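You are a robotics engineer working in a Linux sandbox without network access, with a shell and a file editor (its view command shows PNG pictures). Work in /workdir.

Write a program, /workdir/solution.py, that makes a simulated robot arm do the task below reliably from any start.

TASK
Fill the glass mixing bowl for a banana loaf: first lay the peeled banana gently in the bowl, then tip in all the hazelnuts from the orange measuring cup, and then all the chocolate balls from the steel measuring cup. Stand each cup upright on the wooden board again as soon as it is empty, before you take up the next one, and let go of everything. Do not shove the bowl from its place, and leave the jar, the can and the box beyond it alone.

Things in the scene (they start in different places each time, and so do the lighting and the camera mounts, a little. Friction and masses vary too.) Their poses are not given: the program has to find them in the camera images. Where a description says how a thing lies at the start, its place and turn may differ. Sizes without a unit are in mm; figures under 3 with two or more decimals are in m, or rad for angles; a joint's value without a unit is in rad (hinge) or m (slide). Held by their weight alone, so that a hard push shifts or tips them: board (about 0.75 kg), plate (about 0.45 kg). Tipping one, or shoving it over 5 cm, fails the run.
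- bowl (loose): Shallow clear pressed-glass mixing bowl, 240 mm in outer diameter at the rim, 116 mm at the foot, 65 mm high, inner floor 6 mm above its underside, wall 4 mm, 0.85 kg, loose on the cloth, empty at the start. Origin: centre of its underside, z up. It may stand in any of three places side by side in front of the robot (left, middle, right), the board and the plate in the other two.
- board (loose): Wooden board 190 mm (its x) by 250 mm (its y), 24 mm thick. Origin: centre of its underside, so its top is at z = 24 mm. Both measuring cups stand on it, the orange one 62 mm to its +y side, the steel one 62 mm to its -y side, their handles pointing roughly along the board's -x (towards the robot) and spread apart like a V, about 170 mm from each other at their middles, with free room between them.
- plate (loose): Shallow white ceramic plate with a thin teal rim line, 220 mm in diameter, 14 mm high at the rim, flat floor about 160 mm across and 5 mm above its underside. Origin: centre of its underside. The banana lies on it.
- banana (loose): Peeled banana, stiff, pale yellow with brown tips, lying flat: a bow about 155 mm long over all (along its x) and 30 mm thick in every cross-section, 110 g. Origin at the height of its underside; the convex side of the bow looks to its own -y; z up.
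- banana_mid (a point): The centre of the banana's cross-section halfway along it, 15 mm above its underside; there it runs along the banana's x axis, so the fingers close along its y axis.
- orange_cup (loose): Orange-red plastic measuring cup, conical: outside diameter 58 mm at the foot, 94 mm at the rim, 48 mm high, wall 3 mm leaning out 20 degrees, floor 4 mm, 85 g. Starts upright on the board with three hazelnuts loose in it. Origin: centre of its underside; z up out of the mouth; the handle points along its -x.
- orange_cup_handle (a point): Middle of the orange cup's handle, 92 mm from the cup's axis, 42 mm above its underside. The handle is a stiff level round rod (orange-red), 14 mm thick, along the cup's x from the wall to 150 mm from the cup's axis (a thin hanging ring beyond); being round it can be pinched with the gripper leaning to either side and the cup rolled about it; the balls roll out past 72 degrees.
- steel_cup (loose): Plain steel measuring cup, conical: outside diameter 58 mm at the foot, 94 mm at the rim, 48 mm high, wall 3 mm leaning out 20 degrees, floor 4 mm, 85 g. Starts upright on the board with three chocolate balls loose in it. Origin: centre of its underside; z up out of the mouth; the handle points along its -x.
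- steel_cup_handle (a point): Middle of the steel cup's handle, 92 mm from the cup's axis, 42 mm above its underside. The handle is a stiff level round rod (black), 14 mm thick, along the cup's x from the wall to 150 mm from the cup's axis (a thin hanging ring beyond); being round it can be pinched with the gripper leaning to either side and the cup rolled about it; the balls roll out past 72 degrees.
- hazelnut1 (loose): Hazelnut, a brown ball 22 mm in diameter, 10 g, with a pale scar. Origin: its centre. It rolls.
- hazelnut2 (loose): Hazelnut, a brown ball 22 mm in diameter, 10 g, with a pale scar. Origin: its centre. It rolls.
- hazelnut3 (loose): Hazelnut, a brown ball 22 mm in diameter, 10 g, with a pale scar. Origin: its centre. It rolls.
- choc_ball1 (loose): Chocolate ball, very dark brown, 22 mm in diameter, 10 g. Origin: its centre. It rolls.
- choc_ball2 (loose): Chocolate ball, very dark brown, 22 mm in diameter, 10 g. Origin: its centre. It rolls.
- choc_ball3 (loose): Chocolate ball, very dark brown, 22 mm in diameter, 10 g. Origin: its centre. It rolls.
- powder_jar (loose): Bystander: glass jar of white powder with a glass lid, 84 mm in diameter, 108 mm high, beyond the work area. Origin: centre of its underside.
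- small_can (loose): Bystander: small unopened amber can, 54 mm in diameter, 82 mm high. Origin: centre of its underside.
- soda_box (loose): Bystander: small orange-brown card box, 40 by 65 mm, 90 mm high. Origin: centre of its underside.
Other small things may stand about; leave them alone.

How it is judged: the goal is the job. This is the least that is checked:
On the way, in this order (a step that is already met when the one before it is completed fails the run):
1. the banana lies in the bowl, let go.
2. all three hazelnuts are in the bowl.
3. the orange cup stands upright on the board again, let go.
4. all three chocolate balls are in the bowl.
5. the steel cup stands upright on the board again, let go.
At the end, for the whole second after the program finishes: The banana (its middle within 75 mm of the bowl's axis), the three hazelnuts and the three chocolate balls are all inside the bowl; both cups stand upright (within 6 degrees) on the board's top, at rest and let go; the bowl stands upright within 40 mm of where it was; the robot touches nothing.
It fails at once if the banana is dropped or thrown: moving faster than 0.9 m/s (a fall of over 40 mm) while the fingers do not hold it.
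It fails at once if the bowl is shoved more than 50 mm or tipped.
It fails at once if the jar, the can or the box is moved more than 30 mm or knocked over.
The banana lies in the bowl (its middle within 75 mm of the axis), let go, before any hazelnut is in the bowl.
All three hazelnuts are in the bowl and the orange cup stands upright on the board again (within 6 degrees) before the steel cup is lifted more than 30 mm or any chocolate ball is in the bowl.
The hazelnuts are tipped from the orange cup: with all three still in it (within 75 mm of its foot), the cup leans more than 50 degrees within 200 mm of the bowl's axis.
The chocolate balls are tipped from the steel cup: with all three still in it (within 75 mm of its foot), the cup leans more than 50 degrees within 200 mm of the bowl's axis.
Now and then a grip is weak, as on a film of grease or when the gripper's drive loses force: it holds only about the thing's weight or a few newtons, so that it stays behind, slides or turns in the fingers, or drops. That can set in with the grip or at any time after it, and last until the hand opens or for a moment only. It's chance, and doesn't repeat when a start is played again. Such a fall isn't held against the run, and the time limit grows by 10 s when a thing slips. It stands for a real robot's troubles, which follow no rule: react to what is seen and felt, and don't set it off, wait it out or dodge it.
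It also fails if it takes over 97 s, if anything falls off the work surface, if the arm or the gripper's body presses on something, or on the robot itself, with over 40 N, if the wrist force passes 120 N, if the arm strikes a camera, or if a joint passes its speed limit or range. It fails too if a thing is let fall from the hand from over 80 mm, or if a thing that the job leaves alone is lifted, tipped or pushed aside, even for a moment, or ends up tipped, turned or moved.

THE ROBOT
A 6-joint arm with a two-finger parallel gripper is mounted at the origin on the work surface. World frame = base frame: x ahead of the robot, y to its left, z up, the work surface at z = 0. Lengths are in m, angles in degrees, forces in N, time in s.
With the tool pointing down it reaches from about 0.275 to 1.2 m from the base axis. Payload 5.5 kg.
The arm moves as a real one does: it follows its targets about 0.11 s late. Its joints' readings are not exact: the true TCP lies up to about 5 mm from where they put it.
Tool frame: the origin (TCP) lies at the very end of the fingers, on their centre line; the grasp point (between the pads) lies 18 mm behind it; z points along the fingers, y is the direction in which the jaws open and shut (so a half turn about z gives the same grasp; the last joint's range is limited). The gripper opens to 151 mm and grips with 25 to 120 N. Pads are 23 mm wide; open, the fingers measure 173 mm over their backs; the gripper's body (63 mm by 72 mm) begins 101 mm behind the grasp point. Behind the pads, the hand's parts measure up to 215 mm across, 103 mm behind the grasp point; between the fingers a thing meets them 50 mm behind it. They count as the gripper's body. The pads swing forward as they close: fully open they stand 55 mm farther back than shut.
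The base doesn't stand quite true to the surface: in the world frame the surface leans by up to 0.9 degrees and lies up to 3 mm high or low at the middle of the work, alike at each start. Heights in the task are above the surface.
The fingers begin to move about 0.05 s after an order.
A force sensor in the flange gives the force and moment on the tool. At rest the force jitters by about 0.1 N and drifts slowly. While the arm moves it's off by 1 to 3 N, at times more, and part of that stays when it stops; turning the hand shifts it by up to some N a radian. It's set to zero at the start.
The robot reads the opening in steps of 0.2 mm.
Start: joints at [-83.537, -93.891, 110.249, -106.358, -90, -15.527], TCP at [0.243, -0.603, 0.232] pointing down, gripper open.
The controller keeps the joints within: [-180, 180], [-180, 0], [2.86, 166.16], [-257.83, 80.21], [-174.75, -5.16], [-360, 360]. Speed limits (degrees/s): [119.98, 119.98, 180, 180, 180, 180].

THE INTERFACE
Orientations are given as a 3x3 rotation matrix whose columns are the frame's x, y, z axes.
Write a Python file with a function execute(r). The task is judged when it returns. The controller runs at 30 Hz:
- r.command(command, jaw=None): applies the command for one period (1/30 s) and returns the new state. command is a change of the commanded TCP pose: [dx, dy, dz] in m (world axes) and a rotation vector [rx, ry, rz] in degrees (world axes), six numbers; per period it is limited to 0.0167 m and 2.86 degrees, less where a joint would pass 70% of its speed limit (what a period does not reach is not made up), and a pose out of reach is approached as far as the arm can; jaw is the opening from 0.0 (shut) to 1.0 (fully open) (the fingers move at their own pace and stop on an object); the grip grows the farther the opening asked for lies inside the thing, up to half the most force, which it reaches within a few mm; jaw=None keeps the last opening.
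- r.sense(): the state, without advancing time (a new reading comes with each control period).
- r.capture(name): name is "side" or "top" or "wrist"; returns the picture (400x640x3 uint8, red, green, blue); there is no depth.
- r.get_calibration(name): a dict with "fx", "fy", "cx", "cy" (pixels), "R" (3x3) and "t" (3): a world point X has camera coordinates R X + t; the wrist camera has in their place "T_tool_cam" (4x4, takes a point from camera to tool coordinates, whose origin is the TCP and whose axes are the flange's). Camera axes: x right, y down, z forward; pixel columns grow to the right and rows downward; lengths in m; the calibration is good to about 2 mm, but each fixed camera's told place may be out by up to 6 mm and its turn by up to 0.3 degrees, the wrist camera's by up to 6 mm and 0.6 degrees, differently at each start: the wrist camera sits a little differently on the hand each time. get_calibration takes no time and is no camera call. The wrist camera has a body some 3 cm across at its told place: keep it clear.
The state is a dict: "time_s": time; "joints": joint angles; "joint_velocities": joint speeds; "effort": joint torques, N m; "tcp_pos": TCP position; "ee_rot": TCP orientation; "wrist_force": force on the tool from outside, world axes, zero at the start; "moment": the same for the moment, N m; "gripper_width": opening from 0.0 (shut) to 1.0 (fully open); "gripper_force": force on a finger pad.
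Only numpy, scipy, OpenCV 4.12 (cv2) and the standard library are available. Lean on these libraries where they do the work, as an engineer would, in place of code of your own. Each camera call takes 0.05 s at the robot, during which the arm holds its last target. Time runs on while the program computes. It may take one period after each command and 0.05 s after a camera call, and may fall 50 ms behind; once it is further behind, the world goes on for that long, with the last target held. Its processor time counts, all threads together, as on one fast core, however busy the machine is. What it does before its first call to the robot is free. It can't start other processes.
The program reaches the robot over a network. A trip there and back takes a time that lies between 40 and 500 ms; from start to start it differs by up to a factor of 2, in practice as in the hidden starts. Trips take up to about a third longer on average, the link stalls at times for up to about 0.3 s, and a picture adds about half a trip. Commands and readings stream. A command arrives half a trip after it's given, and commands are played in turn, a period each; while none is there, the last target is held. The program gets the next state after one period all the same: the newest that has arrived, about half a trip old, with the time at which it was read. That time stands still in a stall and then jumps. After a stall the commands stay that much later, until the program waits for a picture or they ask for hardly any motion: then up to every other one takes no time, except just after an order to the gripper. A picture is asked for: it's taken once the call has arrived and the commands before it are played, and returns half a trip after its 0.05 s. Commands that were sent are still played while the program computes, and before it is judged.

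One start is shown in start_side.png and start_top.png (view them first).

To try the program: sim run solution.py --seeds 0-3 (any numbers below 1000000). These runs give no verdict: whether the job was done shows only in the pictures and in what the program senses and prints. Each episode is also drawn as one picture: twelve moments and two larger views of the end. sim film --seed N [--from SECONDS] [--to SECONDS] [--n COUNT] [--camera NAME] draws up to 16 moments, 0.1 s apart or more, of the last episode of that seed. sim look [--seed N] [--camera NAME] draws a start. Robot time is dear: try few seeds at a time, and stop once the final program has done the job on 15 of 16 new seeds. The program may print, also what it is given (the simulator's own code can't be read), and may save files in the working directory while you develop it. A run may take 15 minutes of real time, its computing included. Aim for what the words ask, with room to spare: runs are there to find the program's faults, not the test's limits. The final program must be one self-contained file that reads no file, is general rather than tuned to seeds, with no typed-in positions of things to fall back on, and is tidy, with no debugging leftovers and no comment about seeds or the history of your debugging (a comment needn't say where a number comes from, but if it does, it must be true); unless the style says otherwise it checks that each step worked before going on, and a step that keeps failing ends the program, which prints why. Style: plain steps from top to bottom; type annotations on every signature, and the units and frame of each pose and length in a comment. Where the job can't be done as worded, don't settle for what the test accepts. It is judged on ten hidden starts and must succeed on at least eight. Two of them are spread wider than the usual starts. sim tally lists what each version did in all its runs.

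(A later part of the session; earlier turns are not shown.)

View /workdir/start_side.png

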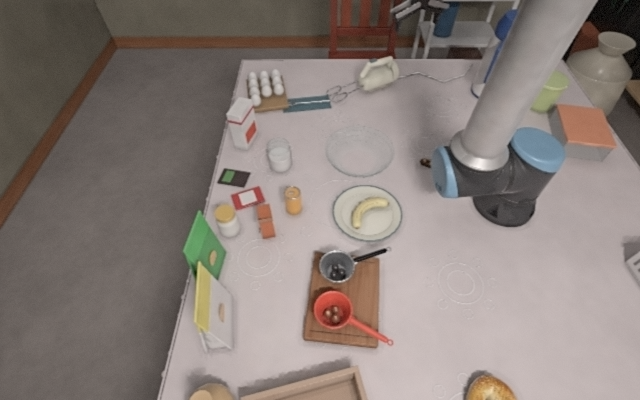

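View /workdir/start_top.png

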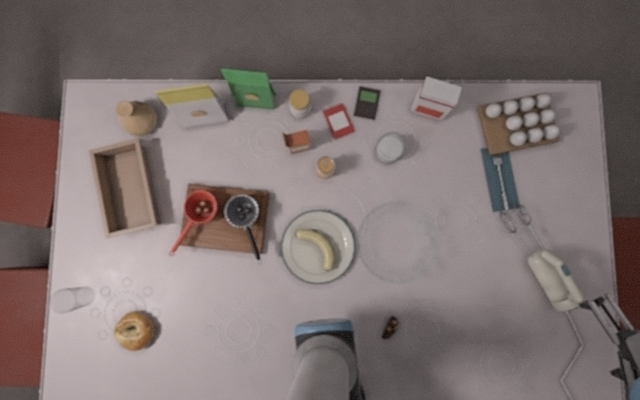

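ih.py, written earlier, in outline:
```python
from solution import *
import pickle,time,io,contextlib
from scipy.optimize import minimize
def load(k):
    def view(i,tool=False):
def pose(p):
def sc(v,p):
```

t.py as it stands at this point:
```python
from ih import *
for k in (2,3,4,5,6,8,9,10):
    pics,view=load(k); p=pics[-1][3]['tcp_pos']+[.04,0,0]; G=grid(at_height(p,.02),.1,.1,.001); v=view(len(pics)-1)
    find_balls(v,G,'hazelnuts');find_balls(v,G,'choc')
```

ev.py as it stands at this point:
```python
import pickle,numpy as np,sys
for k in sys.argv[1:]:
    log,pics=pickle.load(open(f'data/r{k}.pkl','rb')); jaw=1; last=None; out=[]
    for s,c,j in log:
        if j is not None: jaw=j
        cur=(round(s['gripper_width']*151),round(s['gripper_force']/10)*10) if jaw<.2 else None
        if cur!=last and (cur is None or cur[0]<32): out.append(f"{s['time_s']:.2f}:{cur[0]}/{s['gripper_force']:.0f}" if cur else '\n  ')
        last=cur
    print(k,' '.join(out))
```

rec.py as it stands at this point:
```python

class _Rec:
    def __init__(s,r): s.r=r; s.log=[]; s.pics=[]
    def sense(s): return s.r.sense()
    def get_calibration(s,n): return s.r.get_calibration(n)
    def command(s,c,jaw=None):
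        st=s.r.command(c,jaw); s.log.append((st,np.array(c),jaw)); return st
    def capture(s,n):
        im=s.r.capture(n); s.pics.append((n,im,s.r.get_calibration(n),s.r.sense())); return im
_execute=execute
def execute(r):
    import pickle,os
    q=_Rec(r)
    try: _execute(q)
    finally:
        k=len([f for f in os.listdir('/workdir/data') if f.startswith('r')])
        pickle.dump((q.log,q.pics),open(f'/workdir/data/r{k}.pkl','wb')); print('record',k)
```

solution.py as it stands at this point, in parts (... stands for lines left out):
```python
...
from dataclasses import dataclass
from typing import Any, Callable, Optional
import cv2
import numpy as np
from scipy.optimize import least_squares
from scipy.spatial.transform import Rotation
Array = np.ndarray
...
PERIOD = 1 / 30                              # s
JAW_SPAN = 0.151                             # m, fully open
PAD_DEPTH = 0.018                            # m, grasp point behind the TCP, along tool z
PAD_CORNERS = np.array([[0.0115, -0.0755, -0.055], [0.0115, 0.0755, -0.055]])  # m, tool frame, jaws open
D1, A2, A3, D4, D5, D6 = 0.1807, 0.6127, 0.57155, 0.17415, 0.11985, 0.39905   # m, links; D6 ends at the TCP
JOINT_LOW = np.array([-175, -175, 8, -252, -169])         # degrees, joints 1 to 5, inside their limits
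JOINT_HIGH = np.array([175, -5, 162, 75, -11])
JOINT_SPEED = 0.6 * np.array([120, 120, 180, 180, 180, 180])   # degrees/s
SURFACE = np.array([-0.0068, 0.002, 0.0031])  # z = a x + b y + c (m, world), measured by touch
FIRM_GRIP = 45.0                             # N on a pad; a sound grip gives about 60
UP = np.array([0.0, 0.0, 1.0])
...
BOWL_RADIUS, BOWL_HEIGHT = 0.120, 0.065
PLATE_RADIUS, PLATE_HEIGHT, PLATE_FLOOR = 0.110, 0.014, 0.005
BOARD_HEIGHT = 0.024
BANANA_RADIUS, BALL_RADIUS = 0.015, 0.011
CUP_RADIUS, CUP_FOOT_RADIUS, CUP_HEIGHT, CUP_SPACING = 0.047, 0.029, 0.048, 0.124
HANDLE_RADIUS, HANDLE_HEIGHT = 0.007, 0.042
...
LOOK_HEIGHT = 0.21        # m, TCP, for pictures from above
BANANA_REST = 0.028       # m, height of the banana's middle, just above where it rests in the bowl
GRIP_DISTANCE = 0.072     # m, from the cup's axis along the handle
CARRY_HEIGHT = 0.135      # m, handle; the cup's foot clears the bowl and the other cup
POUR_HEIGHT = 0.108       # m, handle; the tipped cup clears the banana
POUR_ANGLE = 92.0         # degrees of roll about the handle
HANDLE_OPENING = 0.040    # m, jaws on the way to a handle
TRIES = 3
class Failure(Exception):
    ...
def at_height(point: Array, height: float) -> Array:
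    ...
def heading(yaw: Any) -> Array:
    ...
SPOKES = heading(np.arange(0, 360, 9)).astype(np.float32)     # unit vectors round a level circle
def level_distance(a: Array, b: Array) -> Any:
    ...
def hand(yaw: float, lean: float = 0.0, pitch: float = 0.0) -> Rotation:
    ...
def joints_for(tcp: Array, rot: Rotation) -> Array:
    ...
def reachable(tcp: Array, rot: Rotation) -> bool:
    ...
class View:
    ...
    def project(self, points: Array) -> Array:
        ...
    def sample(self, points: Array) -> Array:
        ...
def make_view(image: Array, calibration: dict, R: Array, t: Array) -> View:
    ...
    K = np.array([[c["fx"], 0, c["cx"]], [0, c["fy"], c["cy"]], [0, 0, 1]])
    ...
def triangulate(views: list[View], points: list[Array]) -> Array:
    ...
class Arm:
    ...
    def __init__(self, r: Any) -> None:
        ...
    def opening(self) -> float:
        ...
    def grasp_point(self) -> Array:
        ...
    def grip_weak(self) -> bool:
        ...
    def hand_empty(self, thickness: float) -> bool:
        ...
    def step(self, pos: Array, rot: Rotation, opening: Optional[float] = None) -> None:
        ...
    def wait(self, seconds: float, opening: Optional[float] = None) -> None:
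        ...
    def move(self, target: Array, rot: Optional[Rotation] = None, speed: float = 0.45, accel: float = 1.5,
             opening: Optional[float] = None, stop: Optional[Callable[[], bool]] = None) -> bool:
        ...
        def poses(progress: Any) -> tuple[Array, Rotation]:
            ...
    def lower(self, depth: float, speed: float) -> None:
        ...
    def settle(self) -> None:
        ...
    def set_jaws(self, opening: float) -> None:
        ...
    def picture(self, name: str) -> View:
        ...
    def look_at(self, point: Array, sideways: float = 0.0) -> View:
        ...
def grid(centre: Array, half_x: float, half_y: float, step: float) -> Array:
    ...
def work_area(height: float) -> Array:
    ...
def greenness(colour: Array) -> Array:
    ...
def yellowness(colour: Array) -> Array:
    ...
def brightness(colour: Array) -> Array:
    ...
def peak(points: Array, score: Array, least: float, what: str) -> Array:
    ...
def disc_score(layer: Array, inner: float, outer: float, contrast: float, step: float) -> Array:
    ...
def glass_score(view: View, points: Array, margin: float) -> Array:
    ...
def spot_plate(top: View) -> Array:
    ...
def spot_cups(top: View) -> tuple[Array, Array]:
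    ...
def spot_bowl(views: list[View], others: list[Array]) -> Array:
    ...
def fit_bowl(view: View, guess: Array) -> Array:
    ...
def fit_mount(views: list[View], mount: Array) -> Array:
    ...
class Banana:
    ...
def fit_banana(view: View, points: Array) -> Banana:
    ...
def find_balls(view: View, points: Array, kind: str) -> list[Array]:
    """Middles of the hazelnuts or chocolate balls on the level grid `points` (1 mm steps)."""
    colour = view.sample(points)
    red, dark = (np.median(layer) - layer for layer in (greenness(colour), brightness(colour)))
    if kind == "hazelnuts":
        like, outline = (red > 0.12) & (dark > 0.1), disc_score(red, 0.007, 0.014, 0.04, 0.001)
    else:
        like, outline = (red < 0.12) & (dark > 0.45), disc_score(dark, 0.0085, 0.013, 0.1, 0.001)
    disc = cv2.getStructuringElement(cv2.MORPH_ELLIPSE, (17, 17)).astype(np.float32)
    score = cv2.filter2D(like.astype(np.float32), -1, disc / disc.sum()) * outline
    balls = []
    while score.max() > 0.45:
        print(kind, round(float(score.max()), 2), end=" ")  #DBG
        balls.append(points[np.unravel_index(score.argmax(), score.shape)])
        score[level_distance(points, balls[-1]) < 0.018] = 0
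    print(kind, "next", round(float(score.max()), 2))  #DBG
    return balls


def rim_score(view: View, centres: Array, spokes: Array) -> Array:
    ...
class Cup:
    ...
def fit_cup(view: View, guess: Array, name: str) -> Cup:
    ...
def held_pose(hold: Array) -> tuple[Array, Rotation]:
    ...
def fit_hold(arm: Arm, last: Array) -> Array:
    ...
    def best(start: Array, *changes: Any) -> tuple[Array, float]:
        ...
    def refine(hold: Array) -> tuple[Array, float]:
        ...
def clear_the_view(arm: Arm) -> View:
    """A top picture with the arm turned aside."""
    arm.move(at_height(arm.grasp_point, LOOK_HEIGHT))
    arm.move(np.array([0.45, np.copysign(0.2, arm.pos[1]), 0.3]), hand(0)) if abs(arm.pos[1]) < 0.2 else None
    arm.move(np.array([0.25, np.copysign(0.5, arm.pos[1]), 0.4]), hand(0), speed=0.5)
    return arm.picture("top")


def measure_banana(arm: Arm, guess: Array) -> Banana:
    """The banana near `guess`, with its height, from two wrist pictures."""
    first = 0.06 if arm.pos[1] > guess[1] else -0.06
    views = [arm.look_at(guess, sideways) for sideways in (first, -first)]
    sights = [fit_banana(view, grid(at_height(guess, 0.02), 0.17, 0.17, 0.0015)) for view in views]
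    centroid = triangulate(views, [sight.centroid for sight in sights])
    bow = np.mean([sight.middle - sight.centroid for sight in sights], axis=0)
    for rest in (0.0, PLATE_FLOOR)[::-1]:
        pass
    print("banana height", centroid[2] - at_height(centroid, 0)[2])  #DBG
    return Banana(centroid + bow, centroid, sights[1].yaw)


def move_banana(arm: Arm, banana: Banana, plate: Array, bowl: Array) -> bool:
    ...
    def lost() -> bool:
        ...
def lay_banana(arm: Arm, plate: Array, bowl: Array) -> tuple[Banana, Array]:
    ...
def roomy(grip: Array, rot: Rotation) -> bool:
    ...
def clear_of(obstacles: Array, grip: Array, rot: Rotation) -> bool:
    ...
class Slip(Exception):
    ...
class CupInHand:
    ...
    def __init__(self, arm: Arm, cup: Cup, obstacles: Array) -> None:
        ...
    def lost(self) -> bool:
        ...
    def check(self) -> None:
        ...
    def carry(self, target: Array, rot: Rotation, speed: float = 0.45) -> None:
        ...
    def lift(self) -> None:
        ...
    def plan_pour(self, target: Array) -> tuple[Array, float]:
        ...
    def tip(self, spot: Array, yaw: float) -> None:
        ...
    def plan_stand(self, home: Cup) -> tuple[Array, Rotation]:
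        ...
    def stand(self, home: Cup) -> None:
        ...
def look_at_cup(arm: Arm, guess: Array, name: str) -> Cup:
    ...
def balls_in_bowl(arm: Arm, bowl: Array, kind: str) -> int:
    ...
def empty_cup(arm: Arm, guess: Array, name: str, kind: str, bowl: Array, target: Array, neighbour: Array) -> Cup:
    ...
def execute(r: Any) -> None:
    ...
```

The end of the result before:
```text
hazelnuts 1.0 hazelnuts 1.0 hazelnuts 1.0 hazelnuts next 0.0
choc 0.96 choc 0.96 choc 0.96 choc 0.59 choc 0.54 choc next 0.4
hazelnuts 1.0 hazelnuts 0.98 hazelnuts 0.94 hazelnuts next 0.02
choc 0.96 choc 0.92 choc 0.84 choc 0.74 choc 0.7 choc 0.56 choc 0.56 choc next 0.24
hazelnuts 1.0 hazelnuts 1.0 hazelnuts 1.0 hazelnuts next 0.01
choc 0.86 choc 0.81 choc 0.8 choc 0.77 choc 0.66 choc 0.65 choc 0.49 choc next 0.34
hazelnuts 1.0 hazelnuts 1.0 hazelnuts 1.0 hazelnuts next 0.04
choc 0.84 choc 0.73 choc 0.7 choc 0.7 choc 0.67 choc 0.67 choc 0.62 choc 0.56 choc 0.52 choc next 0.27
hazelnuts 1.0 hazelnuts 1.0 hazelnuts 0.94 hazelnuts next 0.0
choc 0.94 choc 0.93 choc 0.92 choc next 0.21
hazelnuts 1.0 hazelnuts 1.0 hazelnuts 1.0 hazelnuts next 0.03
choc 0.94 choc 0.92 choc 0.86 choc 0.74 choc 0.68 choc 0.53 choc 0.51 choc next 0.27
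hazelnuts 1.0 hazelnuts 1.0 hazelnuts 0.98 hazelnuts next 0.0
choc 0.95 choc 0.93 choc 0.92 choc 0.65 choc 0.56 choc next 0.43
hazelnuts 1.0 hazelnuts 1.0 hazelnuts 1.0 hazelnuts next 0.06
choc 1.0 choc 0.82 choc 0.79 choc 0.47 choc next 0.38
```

```bash
cd /workdir; cat > t.py <<'E'
from ih import *
np.set_printoptions(precision=2)
for r0,r1,c,pw in ((.0095,.0125,.15,1),(.010,.012,.15,1),(.009,.012,.25,1)):
 print()
 for k in (2,3,4,5,6,8,9,10):
    pics,view=load(k); p=pics[-1][3]['tcp_pos']+[.04,0,0]; points=grid(at_height(p,.02),.1,.1,.001); v=view(len(pics)-1)
    colour=v.sample(points); red, dark = (np.median(layer) - layer for layer in (greenness(colour), brightness(colour)))
    like=(red < 0.12) & (dark > 0.45)
    dk=dark.copy(); dk[(yellowness(colour)-np.median(yellowness(colour))>.08)]=np.nan
    disc = cv2.getStructuringElement(cv2.MORPH_ELLIPSE, (19, 19)).astype(np.float32)
    o=[]
    for d in (dark,dk):
      score = cv2.filter2D(like.astype(np.float32), -1, disc / disc.sum()) * disc_score(d,r0,r1,c,.001); out=[]
      for _ in range(5):
        i=np.unravel_index(score.argmax(),score.shape); out.append(score[i]); score[level_distance(points,points[i])<.019]=0
      o.append(np.array(out))
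    print(k,*o)
E
python3 t.py
```

```text

2 [0.97 0.96 0.95 0.53 0.29] [0.97 0.96 0.93 0.26 0.14]
3 [0.95 0.83 0.81 0.59 0.43] [0.81 0.75 0.51 0.46 0.19]
4 [0.87 0.7  0.7  0.63 0.6 ] [0.74 0.7  0.56 0.41 0.31]
5 [0.8  0.69 0.62 0.5  0.49] [0.66 0.62 0.32 0.3  0.27]
6 [0.95 0.93 0.93 0.14 0.13] [0.95 0.93 0.93 0.13 0.13]
8 [0.94 0.9  0.72 0.61 0.5 ] [0.94 0.86 0.48 0.22 0.21]
9 [0.96 0.95 0.83 0.61 0.5 ] [0.96 0.95 0.83 0.61 0.36]
10 [1.   0.74 0.72 0.31 0.2 ] [0.77 0.72 0.47 0.15 0.12]

2 [0.96 0.93 0.9  0.39 0.24] [0.96 0.93 0.88 0.21 0.11]
3 [0.94 0.74 0.73 0.43 0.31] [0.81 0.73 0.51 0.37 0.2 ]
4 [0.83 0.66 0.64 0.56 0.43] [0.75 0.66 0.49 0.49 0.23]
5 [0.77 0.74 0.56 0.51 0.39] [0.63 0.58 0.26 0.22 0.22]
6 [0.95 0.93 0.91 0.11 0.07] [0.95 0.93 0.91 0.11 0.1 ]
8 [0.93 0.89 0.76 0.41 0.36] [0.93 0.87 0.5  0.2  0.17]
9 [0.96 0.93 0.76 0.43 0.36] [0.96 0.93 0.76 0.36 0.32]
10 [0.99 0.63 0.6  0.2  0.2 ] [0.71 0.66 0.54 0.14 0.1 ]

2 [0.97 0.96 0.91 0.36 0.22] [0.97 0.96 0.75 0.19 0.11]
3 [0.96 0.78 0.76 0.42 0.34] [0.81 0.68 0.53 0.34 0.15]
4 [0.83 0.67 0.59 0.53 0.43] [0.75 0.65 0.49 0.41 0.25]
5 [0.77 0.68 0.52 0.49 0.39] [0.64 0.54 0.27 0.23 0.18]
6 [0.95 0.93 0.89 0.11 0.07] [0.95 0.93 0.89 0.09 0.09]
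8 [0.94 0.9  0.64 0.39 0.36] [0.94 0.88 0.52 0.21 0.15]
9 [0.96 0.94 0.75 0.44 0.27] [0.96 0.94 0.75 0.3  0.27]
10 [1.   0.71 0.68 0.2  0.2 ] [0.73 0.72 0.44 0.1  0.09]
```

```bash
cd /workdir; python3 - <<'E'
s=open('solution.py').read()
s=s.replace("disc_score(dark, 0.0085, 0.013, 0.1, 0.001)","disc_score(dark, 0.0095, 0.0125, 0.15, 0.001)").replace("(17, 17)","(19, 19)").replace("while score.max() > 0.45","while score.max() > 0.5").replace("balls[-1]) < 0.018","balls[-1]) < 0.019")
s=s.replace('''    for rest in (0.0, PLATE_FLOOR)[::-1]:
        pass
''','')
a=s.index('    arm.move(at_height(arm.grasp_point, LOOK_HEIGHT))'); b=s.index('    return arm.picture("top")')
s=s[:a]+'''    side = np.copysign(1.0, arm.pos[1])
    arm.move(at_height(arm.grasp_point, LOOK_HEIGHT + PAD_DEPTH))
    arm.move(np.array([0.28, side * 0.62, 0.3]), hand(side * 30), speed=0.5)
'''+s[b:]
open('solution.py','w').write(s)
s=open('rec.py').read()
s=s.replace("s.pics=[]","s.pics=[]; s.n=0; s.t0=None; s.jaw=1")
s=s.replace("        st=s.r.command(c,jaw);","""        if jaw is not None: s.jaw=jaw
        now=s.r.sense(); j=s.jaw
        if s.jaw>.2: s.t0=None
        elif s.t0 is None and now['gripper_force']>50: s.t0=now['time_s']; s.n+=1
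        for n,delay,dur,mm in INJECT:
            if s.t0 is not None and n==s.n and delay<now['time_s']-s.t0<delay+dur: j=mm/151
        st=s.r.command(c,j if INJECT else jaw);""")
s=s.replace("""        k=len([f for f in os.listdir('/workdir/data') if f.startswith('r')])
        pickle.dump((q.log,q.pics),open(f'/workdir/data/r{k}.pkl','wb')); print('record',k)""","""        k=len([f for f in os.listdir('/workdir/data') if f.startswith('r')])
        while os.path.exists(f'/workdir/data/r{k}.pkl'): k+=1
        pickle.dump((q.log,q.pics),open(f'/workdir/data/r{k}.pkl','wb')); print('record',k)""")
open('rec.py','w').write(s)
E
cat > go.sh <<'E'
# usage: go.sh seeds [inject]
f=dev_$RANDOM.py; (cat solution.py; echo "INJECT=[$2]"; cat rec.py) > $f; sim run $f --seeds $1 | grep -vE "the (plate|orange cup |steel cup |finger|bowl)[^a-z]*$|blob|fingertips|cup's rim"; rm $f
E
bash go.sh 5 "(2,2.6,99,13.8),(4,2.6,0.25,13.9)" > a.txt; bash go.sh 1 "(1,1.6,99,33),(3,3.2,99,14.3)" > b.txt; cat a.txt b.txt
```

```text
seed 5: stopped at 62.64 s: the force at the wrist passed 120 N (62.64 s, 0.72 s of it while the program computed)
  peaks (forces smoothed over 0.04 s; joint_speed as a share of its limit): {'wrist_N': 120.88, 'joint_speed': 0.55}
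  printed:
    mount [-6.  -1.5 -0.3] [-0.  1.  0. -1.]
    the bowl's rim 0.93 [ 0.407  -0.366   0.0646]
    banana height 0.01845916563588729
    the bowl's rim 0.87 [ 0.407  -0.364   0.0646]
    the orange cup's handle 0.74 [  0.438    0.3272   0.0663 -32.5   ]
    lean -40.0 0
    hold [ -3.8 -41.   -1.   -1.5] 0.52 18.6
    hold [ -2.2 -41.   -1.5  -2.2] 0.54 19.4
    hold [  3.8 -42.   -0.5  -2.2] 0.55 20.2
    hold [ 94.  -42.    4.   -2.2] 0.29 21.8
    the grip on the orange cup failed; putting it down
    stand 50.0 0 [ 0.0557355  -0.00300413  0.05108535]
    hold [-26.8 -41.   -1.   -2.2] 0.3 23.9
    stand 0.0 0 [-0.00233087 -0.00363506 -0.00150104]
    hold [ 95.5 -39.    0.    3. ] 0.29 25.9
    stand 50.0 0 [ 0.05478124 -0.00443198  0.05343712]
    touched [-0.00656187  0.01359443  0.12066936]
    the orange cup's handle 0.8 [  0.4646   0.3361   0.0663 -46.    ]
    lean -40.0 0
    hold [ -3.8 -41.   -3.5  -1.5] 0.52 33.9
    hold [ -1.5 -42.   -2.5  -1.5] 0.55 34.6
    hold [ -0.8 -42.   -2.   -1.5] 0.57 35.5
    hold [ -1.5 -42.   -3.   -1.5] 0.57 38.0
    hold [  0.  -41.   -3.5  -1.5] 0.54 43.0
    stand 0.0 0 [ 0.00081122 -0.00524069 -0.00111674]
    hold [ -4.5 -41.   -3.   -1.5] 0.55 45.4
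    stand -4.5 0 [-0.00347135 -0.00679961 -0.00355904]
    touched [0.006345   0.00995966 0.06617648]
    the orange cup's handle 0.74 [  0.4322   0.3213   0.0663 -33.    ]
    hazelnuts 1.0 hazelnuts 1.0 hazelnuts 0.99 hazelnuts next 0.0
    the steel cup's handle 0.93 [ 0.433   0.128   0.0661 30.    ]
    lean 40.0 0
    hold [-2.2 40.  -0.5  3. ] 0.65 57.0
    hold [-3.  40.  -0.5  3. ] 0.65 57.7
    hold [-3.8 42.   0.   3. ] 0.59 58.6
    hold [-11.8  24.   35.    2.8] 0.27 60.2
    the grip on the steel cup failed; putting it down
    stand -11.75 0 [-0.03967142 -0.01242984 -0.01277457]
    hold [-17.   24.    8.    2.8] 0.3 61.9
    stand 0.0 0 [-0.00619707 -0.00365831  0.00236096]
    record 11
seed 5 drawn, picture: /workdir/pics/film_26_5.png
1 run
seed 1: stopped at 32.62 s: the force at the wrist passed 120 N (32.62 s, 0.46 s of it while the program computed)
  peaks (forces smoothed over 0.04 s; joint_speed as a share of its limit): {'wrist_N': 126.19, 'joint_speed': 0.53}
  printed:
    mount [0.4 4.1 3. ] [-0. -1.  0.  1.]
    the bowl's rim 0.94 [ 0.475  -0.4     0.0641]
    banana height 0.01787649873722192
    the grip on the banana failed; looking for it again
    banana height 0.018776536361769233
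    the bowl's rim 0.94 [ 0.477  -0.4     0.0641]
    the orange cup's handle 0.65 [  0.509    0.0409   0.0654 -24.    ]
    lean -40.0 0
    hold [ -3.  -40.    0.5   0. ] 0.55 24.8
    hold [ -1.5 -40.    1.5   0. ] 0.55 25.5
    hold [ -1.5 -40.    1.5   0. ] 0.56 26.4
    hold [ 28.8 -58.   15.    0.8] 0.34 28.2
    the grip on the orange cup failed; putting it down
    stand 10.0 0 [-0.00425265  0.01516841  0.01071771]
    hold [-25.2 -40.    8.    2.2] 0.31 30.1
    stand 0.0 0 [-0.00630625  0.00314497  0.0014052 ]
    hold [-22.2 -20.    4.5   3. ] 0.33 31.7
    stand 0.0 0 [-0.00309369  0.0013223   0.00245545]
    record 12
seed 1 drawn, picture: /workdir/pics/film_27_1.png
1 run
```

```bash
cd /workdir; python3 - <<'E'
import pickle,cv2,numpy as np
ims=[]
for k,ts in ((11,(21.8,23.9,25.9,31,60.2,61.9)),(12,(28.2,30.1,31.7))):
    log,pics=pickle.load(open(f'data/r{k}.pkl','rb'))
    for t in ts: ims.append(min(pics,key=lambda p:abs(p[3]['time_s']-t))[1][...,::-1])
cv2.imwrite('w.png',np.vstack([np.hstack(ims[i:i+3]) for i in (0,3,6)]))
E
python3 ev.py 11 12; sim film --seed 5 --from 20.5 --to 30 --n 16 --camera side
```

View /workdir/w.png

```text
11 7.18:29/58 
   18.46:27/0 18.49:22/0 18.52:16/0 18.56:12/34 18.59:10/61 21.37:12/23 21.40:14/4 28.68:14/6 28.76:14/3 
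   33.75:27/0 33.77:23/0 33.82:16/0 33.84:13/18 33.88:10/61 
   56.81:28/0 56.84:23/0 56.88:18/0 56.91:13/17 56.94:10/62 59.73:12/25 59.76:14/3 59.95:13/21 59.99:11/60 62.52:11/67 62.59:11/83
12 8.04:29/58 
   13.46:29/58 
   24.64:27/0 24.68:22/0 24.71:16/0 24.74:12/35 24.77:10/61 28.17:13/19 28.52:14/1 29.05:14/12 29.42:14/3 32.40:14/9 32.43:15/36 32.47:15/10 32.50:14/12 32.57:15/26
picture: /workdir/pics/part_0_5.png
```

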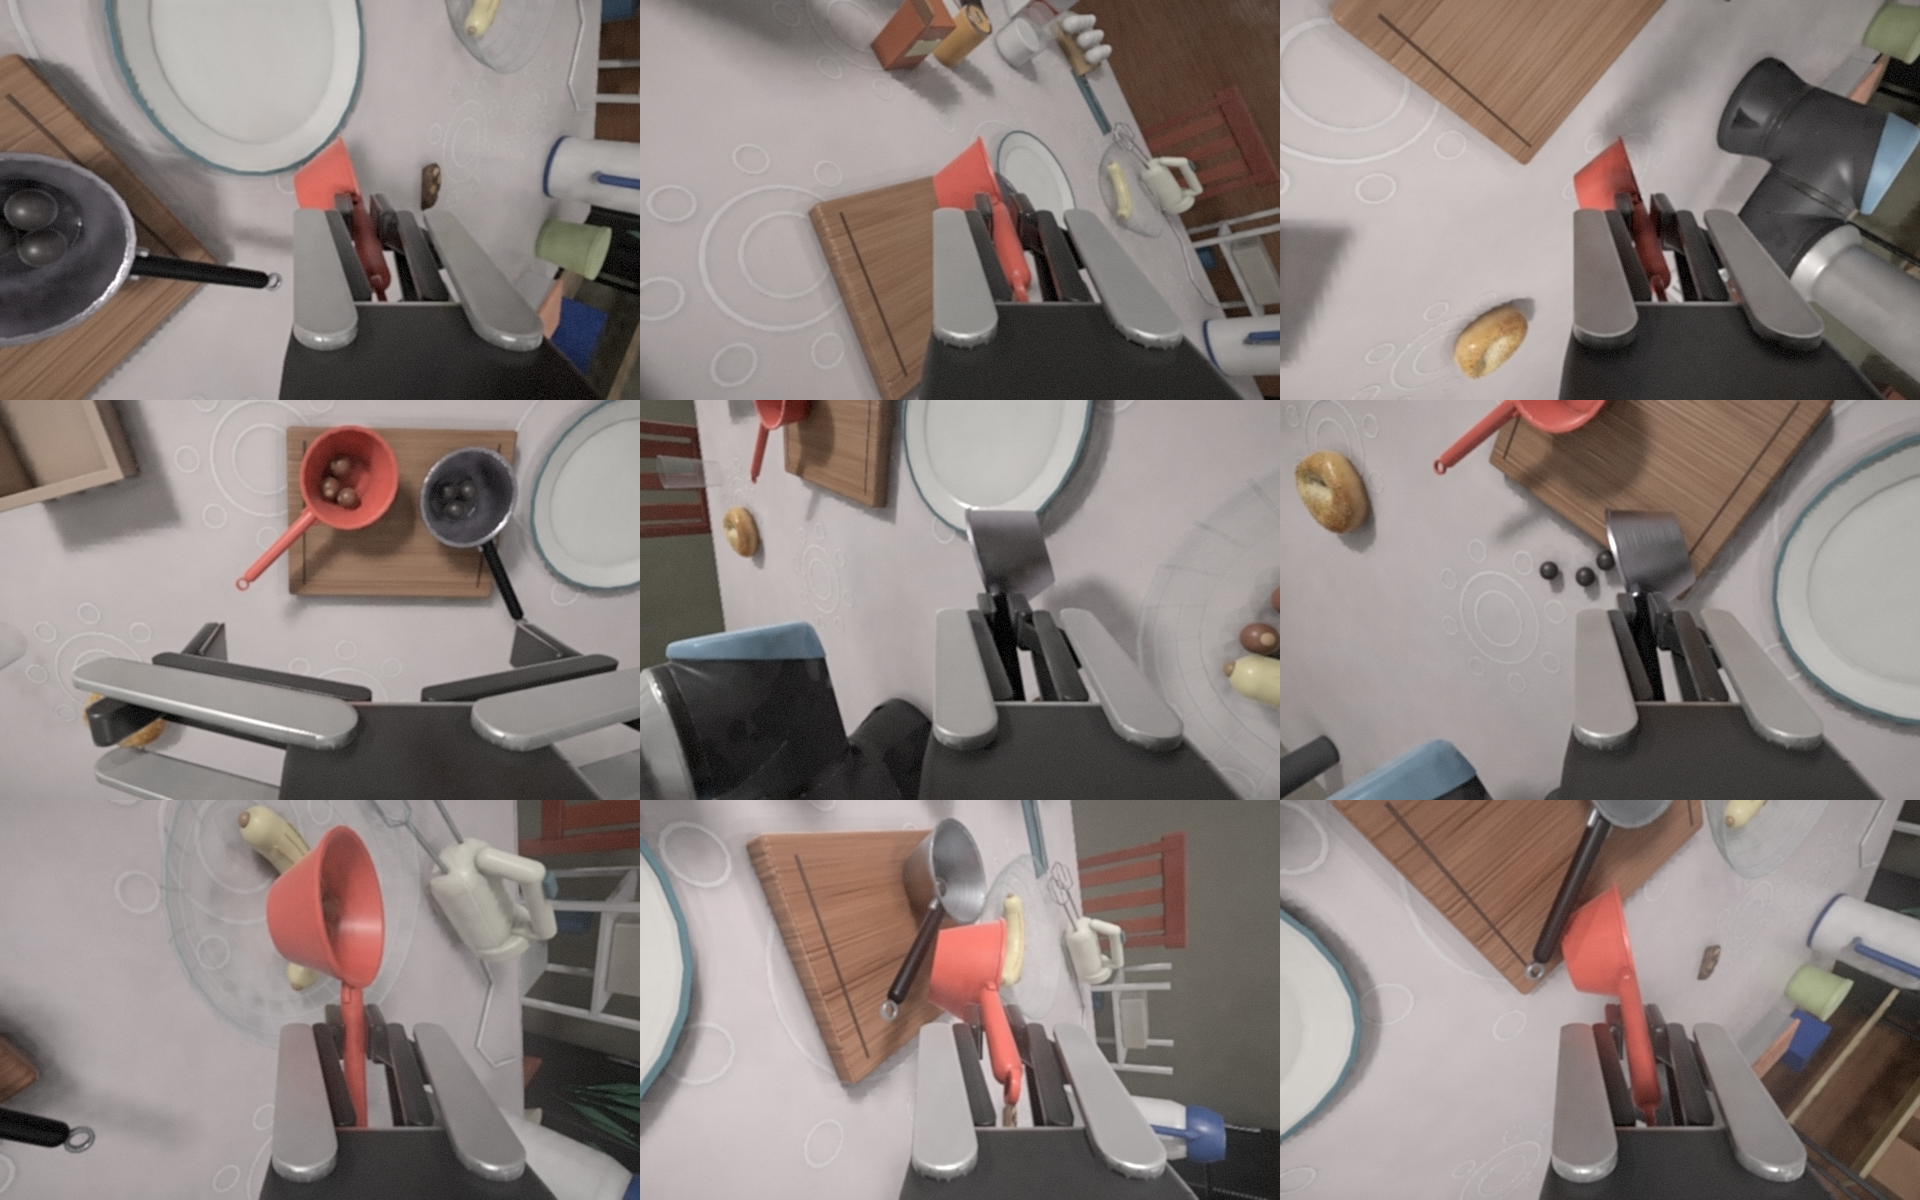

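```bash
cd /workdir; cat > ol.py <<'E'
from ih import *
def edge_map(view,blur):
    smooth=cv2.GaussianBlur(np.sqrt(view.image)*16,(0,0),blur)
    gx,gy=(cv2.Sobel(smooth,-1,*o,scale=blur/8) for o in ((1,0),(0,1)))
    return np.dstack([(gx*gx).sum(2),2*(gx*gy).sum(2),(gy*gy).sum(2)])
def outline(view,rims,rots):
    """segments"""
    M=rots.as_matrix().astype(np.float32); n=len(M)
    eye=np.einsum('nij,ni->nj',M,-view.R.T@view.t-rims).astype(np.float32)
    ring=heading(np.linspace(0,360,21)).astype(np.float32)
    slope=(CUP_RADIUS-CUP_FOOT_RADIUS)/CUP_HEIGHT
    cone=CUP_RADIUS+slope*eye[:,2:]
    facing=eye@((ring[1:]+ring[:-1])/2).T>cone
    ratio=cone/np.hypot(eye[:,:1],eye[:,1:2])
    limb=heading(np.degrees(np.arctan2(eye[:,1:2],eye[:,:1])+np.arccos(np.clip(ratio,-1,1))*np.float32([-1,1])))
    depth=np.linspace(0,CUP_HEIGHT,5,dtype=np.float32)[:,None]
    down=-UP.astype(np.float32)
    curves=[(CUP_RADIUS*ring,facing|(eye[:,2:]>0)),(CUP_FOOT_RADIUS*ring+CUP_HEIGHT*down,facing|(eye[:,2:]<-CUP_HEIGHT))]
    curves+=[(limb[:,k,None]*(CUP_RADIUS-slope*depth)+depth*down,np.abs(ratio)<1) for k in (0,1)]
    P=(view.K@view.R).astype(np.float32); A=(P@M).transpose(0,2,1); b=(rims@P.T+view.K@view.t).astype(np.float32)[:,None]
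    mids,steps=[],[]
    for pts,vis in curves:
        c=pts@A+b; uv=c[...,:2]/c[...,2:]
        mids.append((uv[:,1:]+uv[:,:-1])/2); steps.append(np.diff(uv,axis=1)*vis[...,None])
    return np.hstack(mids),np.hstack(steps)
def oscore(view,E,rims,rots,hide=None):
    uv,d=outline(view,rims,rots); L=np.hypot(d[...,0],d[...,1]); tx,ty=d[...,0]/(L+1e-6),d[...,1]/(L+1e-6)
    J=cv2.remap(E,uv,None,cv2.INTER_LINEAR)
    e=np.sqrt(np.maximum(J[...,0]*ty*ty-J[...,1]*tx*ty+J[...,2]*tx*tx,0)); a=np.sqrt(np.maximum(J[...,0]+J[...,2]-e*e,0))
    q=e/(e+2*a+4)
    if hide is not None: L=L*(uv[...,1]<hide)
    return ((q*L).sum(1)+.3*60)/(L.sum(1)+60)
def fit(v,last,verbose=False):
    hide=v.project(np.array([.0115,0,0]))[1]
    def best(E,start,*ch):
        H=start+np.stack(np.meshgrid(*ch),-1).reshape(-1,4); r,R=held_pose(H)
        s=oscore(v,E,r-PAD_DEPTH*UP,R,hide)-np.abs(H-last)@[0,.001,.0005,.002]; return H,s
    def refine(E,h):
        for k in (1,1,.5,.5,.25):
            H,s=best(E,h,*np.outer([3,4,2,3],[-k,0,k])); h=H[s.argmax()]
        return h,s.max()
    E=edge_map(v,1.2); near=refine(E,last)
    t=time.time()
    H,s=best(edge_map(v,2.5),last*[0,1,0,0],np.arange(-20,115,4),np.arange(-30,31,10),np.arange(-4,70,4),[-6,0,6,12])
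    far=max((refine(E,H[i]) for i in np.argsort(-s)[:8]),key=lambda x:x[1])
    return near,far,time.time()-t
if __name__=='__main__':
  ims=[]
  for k,ts,ls in ((11,(21.8,23.9,25.9,60.2,61.9,20.2,58.6),(-40,-40,-40,40,40,-40,40)),(12,(28.2,30.1,31.7,26.4),(-40,)*4),(4,(27,),(40,))):
    pics,view=load(k)
    for t,l in zip(ts,ls):
        i=int(np.argmin([abs(p[3]['time_s']-t) for p in pics])); v=view(i,True); near,far,dt=fit(v,np.array([0,l,0,0.])); print(k,t,'%s %.2f'%near,'%s %.2f'%far,round(dt,2))
        im=pics[i][1][...,::-1].copy(); r,R=held_pose(far[0][None]); uv,d=outline(v,r-PAD_DEPTH*UP,R)
        for p,q in zip(uv[0],d[0]):
            if q.any(): cv2.line(im,tuple((p-q/3).round().astype(int).tolist()),tuple((p+q/3).round().astype(int).tolist()),(0,255,0))
        ims.append(cv2.resize(im[:280,220:460],None,fx=1.3,fy=1.3))
  cv2.imwrite('w.png',np.vstack([np.hstack(ims[:6]),np.hstack(ims[6:])]))
  res=[]
  for k in range(2,11):
    pics,view=load(k)
    for idx in ((13,15,18),(22,24,27)):
        if idx[-1]>=len(pics): continue
        lean=40*np.sign(pics[idx[0]][3]['ee_rot'][1,2]); p0=np.array([0,lean,0,0])
        r=[fit(view(i,True),p0) for i in idx]; print(k,' | '.join('%s %.2f'%(x[0][0]-p0,x[0][1])+' %.0f %.2f'%(x[1][0][0],x[1][1]) for x in r))
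E
OMP_NUM_THREADS=1 python3 ol.py
```

View /workdir/w.png

```text
11 21.8 [ -3. -39.  -2.   0.] 0.10 [ 92.8 -70.    2.    0.8] 0.53 0.15
11 23.9 [ -9.8 -42.    2.    0. ] 0.22 [ 94.5 -70.   -1.5   0. ] 0.54 0.13
11 25.9 [ -5.2 -43.   -4.5  -2.2] 0.20 [ 95.2 -71.   17.5   0. ] 0.61 0.12
11 60.2 [ 1.5 42.  -1.   3.8] 0.19 [110.5  34.   -9.   10.5] 0.39 0.12
11 61.9 [ 3.  42.   2.   1.5] 0.31 [99. 28. -1.  0.] 0.40 0.12
11 20.2 [  7.5 -40.    1.   -3. ] 0.57 [  7.8 -40.    1.   -3.8] 0.57 0.12
11 58.6 [-3.  41.  -2.   6.8] 0.53 [12.  39.  -0.5  0.8] 0.59 0.13
12 28.2 [ -2.2 -44.   -4.   -9.8] 0.30 [ 19.8 -58.    0.5   6. ] 0.45 0.13
12 30.1 [ -4.5 -43.   -1.5   2.2] 0.25 [100.8 -24.  -10.5  -0.8] 0.31 0.12
12 31.7 [  3.8 -36.    2.5   0. ] 0.27 [ 72.8 -75.   18.5   0. ] 0.43 0.12
12 26.4 [ -2.2 -42.    1.5   0. ] 0.57 [ -2.  -42.    1.5   0. ] 0.57 0.12
4 27 [ 6.  38.  -1.   4.5] 0.64 [ 9.  38.  -0.5  0.8] 0.65 0.12
2 [ 3.   0.   0.5 -3.8] 0.51 -3 0.53 | [-0.8 -1.  -1.   2.2] 0.63 -0 0.63 | [ 0. -2. -1.  0.] 0.55 0 0.55
2 [ 0. -4. -4.  0.] 0.74 -0 0.74 | [ 7.5 -1.  -4.5  3.8] 0.63 10 0.63 | [ 0.  -3.  -4.   0.8] 0.69 0 0.69
3 [ 2.2  2.   2.  -3.8] 0.55 2 0.55 | [-1.5 -1.   1.  -0.8] 0.62 -2 0.62 | [-3.   0.   0.5  0.8] 0.60 -3 0.61
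3 [-1.5 -3.   2.   3. ] 0.73 -1 0.73 | [ 8.2 -2.   1.5  3.8] 0.67 8 0.67 | [ 0.  -2.   2.5  0.8] 0.68 0 0.68
4 [-0.8  0.  -0.5  0.8] 0.69 -1 0.69 | [ 5.2 -1.  -1.   4.5] 0.67 6 0.67 | [ 6.8 -2.  -0.5  2.2] 0.66 6 0.66
4 [-0.8 -3.   1.   3.8] 0.69 3 0.69 | [ 4.5 -4.   0.   2.2] 0.66 5 0.66 | [ 4.5 -4.   0.   2.2] 0.66 -1 0.67
5 [ 0.   1.  -1.  -0.8] 0.69 0 0.69 | [-2.2  3.  -1.   0.8] 0.61 6 0.63 | [-0.8  2.  -1.   0. ] 0.66 -1 0.66
5 [-1.5 -1.   2.5  2.2] 0.72 -1 0.72 | [3.  0.  3.  2.2] 0.65 3 0.65 | [ 2.2 -1.   3.   4.5] 0.68 3 0.68
6 [-2.2  0.   1.   2.2] 0.62 -2 0.62 | [-2.2  0.   0.5  2.2] 0.60 -2 0.60 | [-2.2 -1.   1.5  0. ] 0.60 -2 0.60
6 [ 0.  -2.   2.   0.8] 0.67 0 0.67 | [ 8.2 -2.   1.5  3.8] 0.59 8 0.59 | [ 1.5 -2.   2.  -0.8] 0.66 1 0.66
7 [-3.  -3.   0.  -1.5] 0.55 -3 0.55 | [ 1.5  1.   0.  -1.5] 0.60 2 0.60 | [-1.5  0.  -1.   0.8] 0.56 -2 0.56
8 [-0.8 -2.   1.  -3.8] 0.53 -1 0.53 | [ 2.2  2.   1.5 -3. ] 0.58 2 0.58 | [-1.5 -1.   0.5 -0.8] 0.54 -2 0.54
8 [ 0.8 -5.   0.   5.2] 0.70 -7 0.71 | [ 8.2  0.  -1.5  5.2] 0.65 7 0.66 | [ 2.2 -5.   0.5  5.2] 0.68 2 0.68
9 [-3.  -1.   0.5  0.8] 0.55 2 0.55 | [ 4.5  0.   0.5 -0.8] 0.62 4 0.63 | [ 3.8 -1.   1.   0. ] 0.59 6 0.59
9 [ 0.  -3.  -0.5  2.2] 0.70 0 0.70 | [-0.8  4.  -2.   6.8] 0.64 -1 0.64 | [ 6. -4. -2.  0.] 0.66 1 0.68
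10 [-0.8  1.  -1.  -2.2] 0.55 -0 0.55 | [-0.8 -1.  -1.5 -0.8] 0.61 -0 0.61 | [-3. -1. -2.  0.] 0.57 -3 0.57
10 [0.8 5.  0.5 2.2] 0.58 1 0.59 | [ 0.  0. -2.  0.] 0.57 3 0.57 | [ 2.2  1.   1.5 -1.5] 0.54 2 0.54
```

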